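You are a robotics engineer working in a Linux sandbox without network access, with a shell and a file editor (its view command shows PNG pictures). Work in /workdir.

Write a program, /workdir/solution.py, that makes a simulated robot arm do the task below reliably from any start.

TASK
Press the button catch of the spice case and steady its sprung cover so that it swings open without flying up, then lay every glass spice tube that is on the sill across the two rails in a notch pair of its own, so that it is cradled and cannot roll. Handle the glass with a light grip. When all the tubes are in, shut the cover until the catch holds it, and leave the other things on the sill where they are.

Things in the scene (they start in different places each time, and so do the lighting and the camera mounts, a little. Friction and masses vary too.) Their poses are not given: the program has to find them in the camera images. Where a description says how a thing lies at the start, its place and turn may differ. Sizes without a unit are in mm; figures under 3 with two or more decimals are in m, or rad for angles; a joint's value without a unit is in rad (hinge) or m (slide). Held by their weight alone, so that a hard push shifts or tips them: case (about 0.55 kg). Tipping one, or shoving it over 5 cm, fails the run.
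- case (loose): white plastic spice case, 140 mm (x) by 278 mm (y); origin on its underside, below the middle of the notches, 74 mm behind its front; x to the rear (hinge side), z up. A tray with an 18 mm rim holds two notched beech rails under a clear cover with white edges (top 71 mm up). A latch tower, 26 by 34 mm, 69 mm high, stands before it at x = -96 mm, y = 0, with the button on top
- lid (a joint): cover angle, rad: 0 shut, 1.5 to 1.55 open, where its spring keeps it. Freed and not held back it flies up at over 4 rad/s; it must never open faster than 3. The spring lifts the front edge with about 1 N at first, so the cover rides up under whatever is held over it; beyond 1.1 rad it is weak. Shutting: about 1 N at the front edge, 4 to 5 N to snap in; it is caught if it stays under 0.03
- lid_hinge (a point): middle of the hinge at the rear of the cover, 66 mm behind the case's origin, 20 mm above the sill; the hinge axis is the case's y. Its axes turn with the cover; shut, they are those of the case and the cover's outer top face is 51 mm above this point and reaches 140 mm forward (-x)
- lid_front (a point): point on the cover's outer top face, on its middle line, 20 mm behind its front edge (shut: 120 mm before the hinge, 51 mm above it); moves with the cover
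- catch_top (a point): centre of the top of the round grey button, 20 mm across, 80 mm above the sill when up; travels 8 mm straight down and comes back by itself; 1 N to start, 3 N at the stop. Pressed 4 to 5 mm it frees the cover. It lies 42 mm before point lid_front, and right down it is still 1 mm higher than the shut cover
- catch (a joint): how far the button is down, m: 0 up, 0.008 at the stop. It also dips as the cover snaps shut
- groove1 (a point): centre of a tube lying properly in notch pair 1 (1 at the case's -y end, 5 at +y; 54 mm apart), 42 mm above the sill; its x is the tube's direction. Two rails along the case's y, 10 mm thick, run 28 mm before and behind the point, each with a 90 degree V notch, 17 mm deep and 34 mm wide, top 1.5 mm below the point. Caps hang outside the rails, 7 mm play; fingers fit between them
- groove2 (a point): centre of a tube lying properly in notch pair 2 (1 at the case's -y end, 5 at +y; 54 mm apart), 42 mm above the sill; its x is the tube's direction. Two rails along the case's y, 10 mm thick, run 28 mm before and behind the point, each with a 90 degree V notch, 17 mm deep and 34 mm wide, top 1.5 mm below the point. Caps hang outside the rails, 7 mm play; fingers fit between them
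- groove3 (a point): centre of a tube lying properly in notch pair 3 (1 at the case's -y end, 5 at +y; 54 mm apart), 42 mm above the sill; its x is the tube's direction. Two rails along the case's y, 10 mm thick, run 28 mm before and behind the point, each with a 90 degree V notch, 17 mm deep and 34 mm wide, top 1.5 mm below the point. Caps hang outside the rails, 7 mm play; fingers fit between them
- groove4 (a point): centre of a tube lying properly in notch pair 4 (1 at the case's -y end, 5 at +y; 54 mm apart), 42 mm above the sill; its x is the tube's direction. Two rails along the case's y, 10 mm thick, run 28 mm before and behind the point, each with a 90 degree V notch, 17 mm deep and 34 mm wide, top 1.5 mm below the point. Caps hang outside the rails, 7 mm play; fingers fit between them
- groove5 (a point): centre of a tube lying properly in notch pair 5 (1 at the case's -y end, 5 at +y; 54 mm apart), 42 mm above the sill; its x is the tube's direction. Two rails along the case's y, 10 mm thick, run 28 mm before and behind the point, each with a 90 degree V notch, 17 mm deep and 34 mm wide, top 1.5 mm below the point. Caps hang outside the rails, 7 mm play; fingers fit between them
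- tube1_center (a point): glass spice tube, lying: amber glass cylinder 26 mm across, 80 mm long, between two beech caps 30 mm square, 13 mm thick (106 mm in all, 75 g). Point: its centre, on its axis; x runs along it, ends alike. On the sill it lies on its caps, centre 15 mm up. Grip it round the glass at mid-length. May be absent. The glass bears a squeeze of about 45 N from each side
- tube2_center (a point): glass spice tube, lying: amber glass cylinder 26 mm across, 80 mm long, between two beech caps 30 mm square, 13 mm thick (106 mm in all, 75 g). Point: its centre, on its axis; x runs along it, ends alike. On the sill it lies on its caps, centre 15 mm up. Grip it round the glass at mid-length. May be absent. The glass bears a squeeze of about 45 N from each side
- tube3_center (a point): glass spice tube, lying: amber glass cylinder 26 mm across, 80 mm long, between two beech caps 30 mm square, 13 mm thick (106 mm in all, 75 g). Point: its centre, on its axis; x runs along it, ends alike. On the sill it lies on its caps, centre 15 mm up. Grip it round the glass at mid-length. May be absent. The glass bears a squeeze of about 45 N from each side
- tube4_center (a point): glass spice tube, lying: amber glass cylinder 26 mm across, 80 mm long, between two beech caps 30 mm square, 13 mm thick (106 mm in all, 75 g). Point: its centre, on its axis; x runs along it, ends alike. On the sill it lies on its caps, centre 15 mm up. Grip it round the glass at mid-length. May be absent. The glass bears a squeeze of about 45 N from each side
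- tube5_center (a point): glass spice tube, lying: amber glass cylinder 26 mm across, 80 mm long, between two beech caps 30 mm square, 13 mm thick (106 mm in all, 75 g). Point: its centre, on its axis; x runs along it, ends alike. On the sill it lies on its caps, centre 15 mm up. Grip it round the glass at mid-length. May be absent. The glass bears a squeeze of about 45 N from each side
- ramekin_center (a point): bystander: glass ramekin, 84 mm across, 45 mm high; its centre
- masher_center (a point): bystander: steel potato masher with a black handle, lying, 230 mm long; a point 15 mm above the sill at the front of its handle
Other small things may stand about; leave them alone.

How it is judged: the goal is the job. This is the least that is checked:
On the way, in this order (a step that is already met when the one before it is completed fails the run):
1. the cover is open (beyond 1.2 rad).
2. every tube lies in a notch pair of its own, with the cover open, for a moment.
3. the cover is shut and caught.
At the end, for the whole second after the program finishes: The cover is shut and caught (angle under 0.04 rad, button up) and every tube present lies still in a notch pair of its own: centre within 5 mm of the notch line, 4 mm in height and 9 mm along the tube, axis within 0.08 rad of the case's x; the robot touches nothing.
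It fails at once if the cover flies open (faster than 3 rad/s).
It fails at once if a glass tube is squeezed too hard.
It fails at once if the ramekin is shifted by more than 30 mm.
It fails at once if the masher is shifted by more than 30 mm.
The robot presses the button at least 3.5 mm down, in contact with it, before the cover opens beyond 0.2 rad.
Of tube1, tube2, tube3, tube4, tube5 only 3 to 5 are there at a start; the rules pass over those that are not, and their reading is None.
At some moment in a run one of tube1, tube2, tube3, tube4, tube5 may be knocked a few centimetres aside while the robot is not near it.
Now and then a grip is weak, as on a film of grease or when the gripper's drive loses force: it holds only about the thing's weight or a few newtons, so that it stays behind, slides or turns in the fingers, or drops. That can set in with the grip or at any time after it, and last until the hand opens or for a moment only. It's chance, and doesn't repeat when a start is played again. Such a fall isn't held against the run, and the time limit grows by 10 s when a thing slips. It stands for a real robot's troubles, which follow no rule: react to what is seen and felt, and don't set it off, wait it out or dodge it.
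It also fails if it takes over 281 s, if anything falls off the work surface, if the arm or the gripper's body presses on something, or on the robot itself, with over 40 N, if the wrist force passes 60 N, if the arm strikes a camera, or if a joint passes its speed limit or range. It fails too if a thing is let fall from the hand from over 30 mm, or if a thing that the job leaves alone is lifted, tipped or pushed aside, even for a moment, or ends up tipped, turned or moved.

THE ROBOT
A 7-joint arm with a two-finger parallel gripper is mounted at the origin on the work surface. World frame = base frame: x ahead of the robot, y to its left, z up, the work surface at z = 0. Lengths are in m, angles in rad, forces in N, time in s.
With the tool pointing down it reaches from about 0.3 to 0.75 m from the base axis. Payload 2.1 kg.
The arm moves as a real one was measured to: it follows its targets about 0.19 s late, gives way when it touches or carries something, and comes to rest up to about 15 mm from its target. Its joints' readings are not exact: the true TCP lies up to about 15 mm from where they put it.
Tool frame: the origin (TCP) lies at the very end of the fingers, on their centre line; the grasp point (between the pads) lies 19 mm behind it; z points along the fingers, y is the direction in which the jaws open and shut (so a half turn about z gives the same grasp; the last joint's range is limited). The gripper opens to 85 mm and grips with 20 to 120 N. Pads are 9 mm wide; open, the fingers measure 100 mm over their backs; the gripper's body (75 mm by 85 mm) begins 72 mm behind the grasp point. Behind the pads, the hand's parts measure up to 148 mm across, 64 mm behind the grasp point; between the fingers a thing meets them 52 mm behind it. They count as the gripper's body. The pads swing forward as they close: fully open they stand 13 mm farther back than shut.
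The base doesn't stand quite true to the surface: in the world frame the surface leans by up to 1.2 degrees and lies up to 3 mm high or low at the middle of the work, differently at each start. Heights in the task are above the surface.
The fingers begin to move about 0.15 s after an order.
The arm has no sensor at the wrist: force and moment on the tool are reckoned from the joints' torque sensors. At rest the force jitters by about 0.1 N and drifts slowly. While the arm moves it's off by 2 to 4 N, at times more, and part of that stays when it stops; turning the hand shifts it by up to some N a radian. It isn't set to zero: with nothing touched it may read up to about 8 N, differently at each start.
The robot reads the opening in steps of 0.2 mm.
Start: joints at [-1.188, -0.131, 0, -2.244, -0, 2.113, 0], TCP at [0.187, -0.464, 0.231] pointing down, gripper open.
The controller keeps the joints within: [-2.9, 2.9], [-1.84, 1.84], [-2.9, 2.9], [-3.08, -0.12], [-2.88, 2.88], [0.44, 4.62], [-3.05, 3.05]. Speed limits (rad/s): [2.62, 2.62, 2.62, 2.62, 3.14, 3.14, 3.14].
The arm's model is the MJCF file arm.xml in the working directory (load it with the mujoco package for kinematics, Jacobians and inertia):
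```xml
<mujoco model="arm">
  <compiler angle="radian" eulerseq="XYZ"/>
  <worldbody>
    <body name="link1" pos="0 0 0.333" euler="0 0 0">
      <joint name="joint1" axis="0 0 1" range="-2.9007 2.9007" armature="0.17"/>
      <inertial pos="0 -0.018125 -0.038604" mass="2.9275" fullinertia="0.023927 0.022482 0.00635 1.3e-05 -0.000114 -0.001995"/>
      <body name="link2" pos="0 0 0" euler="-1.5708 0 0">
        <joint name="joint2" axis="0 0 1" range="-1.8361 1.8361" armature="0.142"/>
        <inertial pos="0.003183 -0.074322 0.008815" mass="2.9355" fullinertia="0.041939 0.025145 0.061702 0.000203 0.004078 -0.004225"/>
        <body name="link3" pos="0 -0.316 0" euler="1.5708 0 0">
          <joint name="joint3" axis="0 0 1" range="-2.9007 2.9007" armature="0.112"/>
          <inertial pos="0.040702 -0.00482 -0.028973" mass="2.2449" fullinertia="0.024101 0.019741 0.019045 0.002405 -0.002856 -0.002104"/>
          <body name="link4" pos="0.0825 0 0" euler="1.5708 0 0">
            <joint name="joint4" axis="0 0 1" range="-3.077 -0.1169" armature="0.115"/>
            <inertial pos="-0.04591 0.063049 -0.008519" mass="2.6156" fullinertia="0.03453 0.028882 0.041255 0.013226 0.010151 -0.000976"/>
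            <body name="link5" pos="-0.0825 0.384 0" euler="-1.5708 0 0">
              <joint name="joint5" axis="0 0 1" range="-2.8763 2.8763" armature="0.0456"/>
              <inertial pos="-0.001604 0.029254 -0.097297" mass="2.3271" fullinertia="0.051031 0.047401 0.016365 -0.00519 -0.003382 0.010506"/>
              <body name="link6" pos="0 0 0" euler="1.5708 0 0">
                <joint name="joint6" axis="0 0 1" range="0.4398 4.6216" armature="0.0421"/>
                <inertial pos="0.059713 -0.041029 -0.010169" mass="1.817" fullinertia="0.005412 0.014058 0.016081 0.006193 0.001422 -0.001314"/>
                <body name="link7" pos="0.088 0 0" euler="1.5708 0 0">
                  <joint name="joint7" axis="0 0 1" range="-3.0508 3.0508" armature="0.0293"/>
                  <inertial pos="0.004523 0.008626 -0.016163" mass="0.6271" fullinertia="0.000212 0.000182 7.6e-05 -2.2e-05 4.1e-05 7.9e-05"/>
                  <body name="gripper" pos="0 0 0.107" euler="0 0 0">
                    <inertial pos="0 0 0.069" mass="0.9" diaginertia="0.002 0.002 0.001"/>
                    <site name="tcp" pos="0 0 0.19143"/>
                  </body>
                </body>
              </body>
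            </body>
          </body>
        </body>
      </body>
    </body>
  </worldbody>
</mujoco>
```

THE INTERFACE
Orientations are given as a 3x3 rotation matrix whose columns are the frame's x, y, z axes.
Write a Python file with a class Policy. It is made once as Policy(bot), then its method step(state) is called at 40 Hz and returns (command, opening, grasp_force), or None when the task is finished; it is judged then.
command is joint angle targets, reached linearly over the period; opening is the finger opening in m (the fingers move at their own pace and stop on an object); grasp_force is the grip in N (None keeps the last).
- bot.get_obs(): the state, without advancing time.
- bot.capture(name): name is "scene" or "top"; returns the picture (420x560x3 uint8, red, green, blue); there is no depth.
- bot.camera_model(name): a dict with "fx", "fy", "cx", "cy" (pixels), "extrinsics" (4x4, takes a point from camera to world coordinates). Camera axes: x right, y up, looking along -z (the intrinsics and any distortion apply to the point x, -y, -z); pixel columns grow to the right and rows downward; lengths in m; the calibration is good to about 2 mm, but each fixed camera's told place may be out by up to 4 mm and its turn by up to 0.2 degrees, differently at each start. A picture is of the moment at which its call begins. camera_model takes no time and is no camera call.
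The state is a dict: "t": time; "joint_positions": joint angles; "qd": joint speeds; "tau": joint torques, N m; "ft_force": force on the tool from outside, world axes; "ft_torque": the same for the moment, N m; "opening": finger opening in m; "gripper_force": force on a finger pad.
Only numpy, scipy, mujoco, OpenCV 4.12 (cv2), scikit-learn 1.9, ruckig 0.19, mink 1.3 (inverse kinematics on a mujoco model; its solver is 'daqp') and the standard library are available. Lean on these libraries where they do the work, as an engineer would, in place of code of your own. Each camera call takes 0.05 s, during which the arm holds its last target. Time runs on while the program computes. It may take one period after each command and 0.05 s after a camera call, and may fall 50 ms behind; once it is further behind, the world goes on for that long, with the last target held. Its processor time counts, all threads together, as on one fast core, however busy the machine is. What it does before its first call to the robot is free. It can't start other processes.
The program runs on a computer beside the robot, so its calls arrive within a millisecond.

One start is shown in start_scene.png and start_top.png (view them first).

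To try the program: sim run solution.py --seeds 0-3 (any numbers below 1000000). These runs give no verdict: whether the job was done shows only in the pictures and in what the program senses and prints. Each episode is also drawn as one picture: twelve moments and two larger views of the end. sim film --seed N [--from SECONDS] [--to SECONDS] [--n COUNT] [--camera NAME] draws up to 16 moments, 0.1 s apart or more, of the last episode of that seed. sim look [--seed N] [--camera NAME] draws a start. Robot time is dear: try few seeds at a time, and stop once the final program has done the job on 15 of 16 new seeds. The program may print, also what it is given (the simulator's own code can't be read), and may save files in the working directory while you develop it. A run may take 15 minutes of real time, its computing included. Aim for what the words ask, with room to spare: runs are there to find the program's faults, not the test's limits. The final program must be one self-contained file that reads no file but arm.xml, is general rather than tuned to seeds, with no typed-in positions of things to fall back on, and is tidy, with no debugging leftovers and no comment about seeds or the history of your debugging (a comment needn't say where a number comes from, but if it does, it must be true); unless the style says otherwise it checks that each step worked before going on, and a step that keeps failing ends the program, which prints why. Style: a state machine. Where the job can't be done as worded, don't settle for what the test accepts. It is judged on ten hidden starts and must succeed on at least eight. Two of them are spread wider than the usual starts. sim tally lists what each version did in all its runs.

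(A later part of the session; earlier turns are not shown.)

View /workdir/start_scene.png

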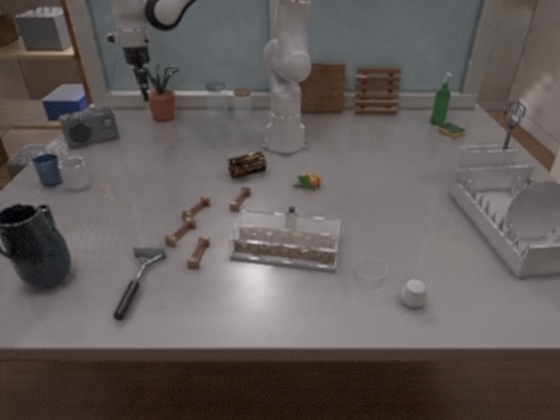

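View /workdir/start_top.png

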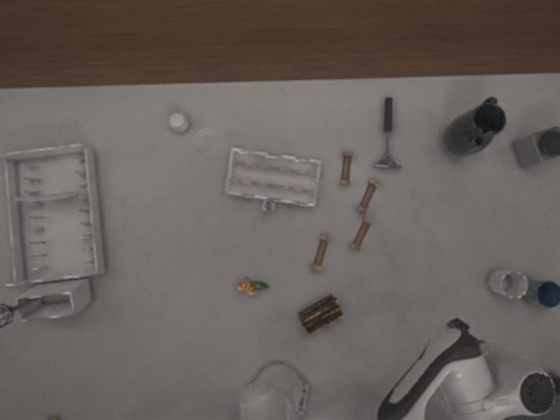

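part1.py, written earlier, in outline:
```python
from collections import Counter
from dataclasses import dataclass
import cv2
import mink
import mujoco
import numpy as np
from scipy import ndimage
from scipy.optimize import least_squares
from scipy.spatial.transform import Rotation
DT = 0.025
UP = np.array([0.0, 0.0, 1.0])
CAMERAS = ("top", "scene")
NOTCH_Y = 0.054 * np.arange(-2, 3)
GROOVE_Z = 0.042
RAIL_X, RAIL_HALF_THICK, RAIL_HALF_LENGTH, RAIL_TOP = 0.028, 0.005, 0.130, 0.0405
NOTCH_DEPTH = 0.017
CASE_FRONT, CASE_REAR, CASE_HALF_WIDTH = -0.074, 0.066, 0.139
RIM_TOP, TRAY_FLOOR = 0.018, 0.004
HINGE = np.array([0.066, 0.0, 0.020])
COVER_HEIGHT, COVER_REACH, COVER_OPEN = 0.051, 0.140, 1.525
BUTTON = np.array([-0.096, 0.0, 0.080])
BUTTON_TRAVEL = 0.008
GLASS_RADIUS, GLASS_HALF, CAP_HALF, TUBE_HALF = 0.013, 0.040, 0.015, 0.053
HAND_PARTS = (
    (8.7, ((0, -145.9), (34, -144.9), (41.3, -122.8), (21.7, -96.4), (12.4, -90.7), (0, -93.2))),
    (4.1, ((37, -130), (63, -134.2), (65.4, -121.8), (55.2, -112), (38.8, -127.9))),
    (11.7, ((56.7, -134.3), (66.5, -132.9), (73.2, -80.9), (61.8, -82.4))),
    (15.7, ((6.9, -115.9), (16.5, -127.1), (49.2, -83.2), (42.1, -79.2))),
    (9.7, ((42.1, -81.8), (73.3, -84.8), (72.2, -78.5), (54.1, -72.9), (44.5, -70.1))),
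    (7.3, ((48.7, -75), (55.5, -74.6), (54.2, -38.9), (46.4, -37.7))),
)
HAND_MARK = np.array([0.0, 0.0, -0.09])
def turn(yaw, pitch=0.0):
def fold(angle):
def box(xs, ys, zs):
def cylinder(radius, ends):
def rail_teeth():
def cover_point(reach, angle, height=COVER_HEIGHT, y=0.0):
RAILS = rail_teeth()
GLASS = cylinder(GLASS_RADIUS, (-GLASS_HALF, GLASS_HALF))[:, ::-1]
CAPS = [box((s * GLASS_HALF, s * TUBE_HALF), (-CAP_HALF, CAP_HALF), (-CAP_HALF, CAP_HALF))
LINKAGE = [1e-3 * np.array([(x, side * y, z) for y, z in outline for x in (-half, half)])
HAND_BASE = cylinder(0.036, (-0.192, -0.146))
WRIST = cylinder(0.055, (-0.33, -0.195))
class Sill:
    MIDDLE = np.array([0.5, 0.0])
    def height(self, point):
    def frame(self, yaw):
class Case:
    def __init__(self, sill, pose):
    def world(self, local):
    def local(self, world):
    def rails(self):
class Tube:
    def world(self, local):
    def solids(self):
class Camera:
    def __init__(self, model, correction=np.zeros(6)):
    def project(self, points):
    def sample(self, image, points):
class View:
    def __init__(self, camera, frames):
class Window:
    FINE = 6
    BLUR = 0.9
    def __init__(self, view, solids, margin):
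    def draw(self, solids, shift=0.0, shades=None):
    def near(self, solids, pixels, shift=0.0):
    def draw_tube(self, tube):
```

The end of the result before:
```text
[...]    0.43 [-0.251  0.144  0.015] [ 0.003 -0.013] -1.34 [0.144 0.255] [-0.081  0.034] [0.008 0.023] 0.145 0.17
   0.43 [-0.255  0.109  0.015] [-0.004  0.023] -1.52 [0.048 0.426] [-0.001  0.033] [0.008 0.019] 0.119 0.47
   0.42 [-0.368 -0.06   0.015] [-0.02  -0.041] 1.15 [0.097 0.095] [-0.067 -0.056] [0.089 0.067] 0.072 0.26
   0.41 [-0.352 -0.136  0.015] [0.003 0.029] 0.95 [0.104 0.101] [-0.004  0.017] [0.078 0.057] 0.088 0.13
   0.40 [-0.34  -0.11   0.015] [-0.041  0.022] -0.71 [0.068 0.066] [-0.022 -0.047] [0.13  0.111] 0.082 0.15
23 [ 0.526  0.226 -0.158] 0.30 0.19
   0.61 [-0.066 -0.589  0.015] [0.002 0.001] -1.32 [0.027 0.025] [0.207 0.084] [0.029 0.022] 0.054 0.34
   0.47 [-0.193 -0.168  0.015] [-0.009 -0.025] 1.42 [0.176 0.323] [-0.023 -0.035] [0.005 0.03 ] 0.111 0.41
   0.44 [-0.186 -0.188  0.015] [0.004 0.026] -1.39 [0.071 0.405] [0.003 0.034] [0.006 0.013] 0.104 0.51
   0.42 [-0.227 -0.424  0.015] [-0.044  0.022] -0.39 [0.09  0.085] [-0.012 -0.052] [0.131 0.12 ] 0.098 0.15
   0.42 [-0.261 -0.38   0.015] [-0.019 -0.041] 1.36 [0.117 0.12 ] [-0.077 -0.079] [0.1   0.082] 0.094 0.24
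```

```bash
cd /workdir; cat > t2.py <<'E'
import pickle,time;from part1 import *;import part1
np.set_printoptions(precision=3,suppress=True,linewidth=200)
D=[pickle.load(open(f'data/s{s}.pkl','rb')) for s in range(24)];sill=Sill(np.zeros(3))
T=[View(Camera(d['top']['m']),d['top']['im']) for d in D[:8]];C=[find_case(t,sill) for t in T]
for L in(.122,.125,.128,.131,.134):
    part1.RAIL_HALF_LENGTH=L;part1.RAILS=part1.rail_teeth();o=[]
    for t,c0 in zip(T,C):
        c=fit_case(t,sill,c0,[]);w=Window(t,c0.rails(),8);m=w.near([c0.world(box((-.033,.033),(-.13,.13),(.03,)))],3);o.append(paint([w.draw(c.rails())[m]],t.warmth[w.slice][m,None])[1].std())
    print(L,np.array(o)*100)
r=[]
for s in(0,14,23):
    d=D[s];x=[]
    for n,sl in(('top',np.s_[110:340,0:200]),('scene',np.s_[100:330,360:560])):
        im=cv2.resize(cv2.convertScaleAbs(np.mean(d[n]['im'],0)[sl][...,::-1],alpha=1.4),None,fx=3,fy=3,interpolation=cv2.INTER_CUBIC);cam=Camera(d[n]['m'])
        for z,col in((0,(0,0,255)),(.1,(255,0,0))):
            for y in(.5,.55):
                u=((cam.project(np.array([[.3,y,z],[.7,y,z]]))-[sl[1].start,sl[0].start]+.5)*3).astype(int);cv2.line(im,tuple(u[0]),tuple(u[1]),col,1)
        x.append(im)
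    r.append(np.vstack(x))
cv2.imwrite('pics/p.png',np.hstack(r))
E
python t2.py
```

View /workdir/pics/p.png

```text
0.122 [1.436 1.927 1.503 1.117 1.277 1.37  1.195 1.423]
0.125 [1.408 1.919 1.491 1.108 1.268 1.346 1.188 1.417]
0.128 [1.375 1.747 1.441 1.027 1.261 1.315 1.097 1.378]
0.131 [1.372 1.667 1.43  0.987 1.29  1.329 1.04  1.366]
0.134 [1.419 1.694 1.467 1.019 1.35  1.394 1.038 1.399]
```

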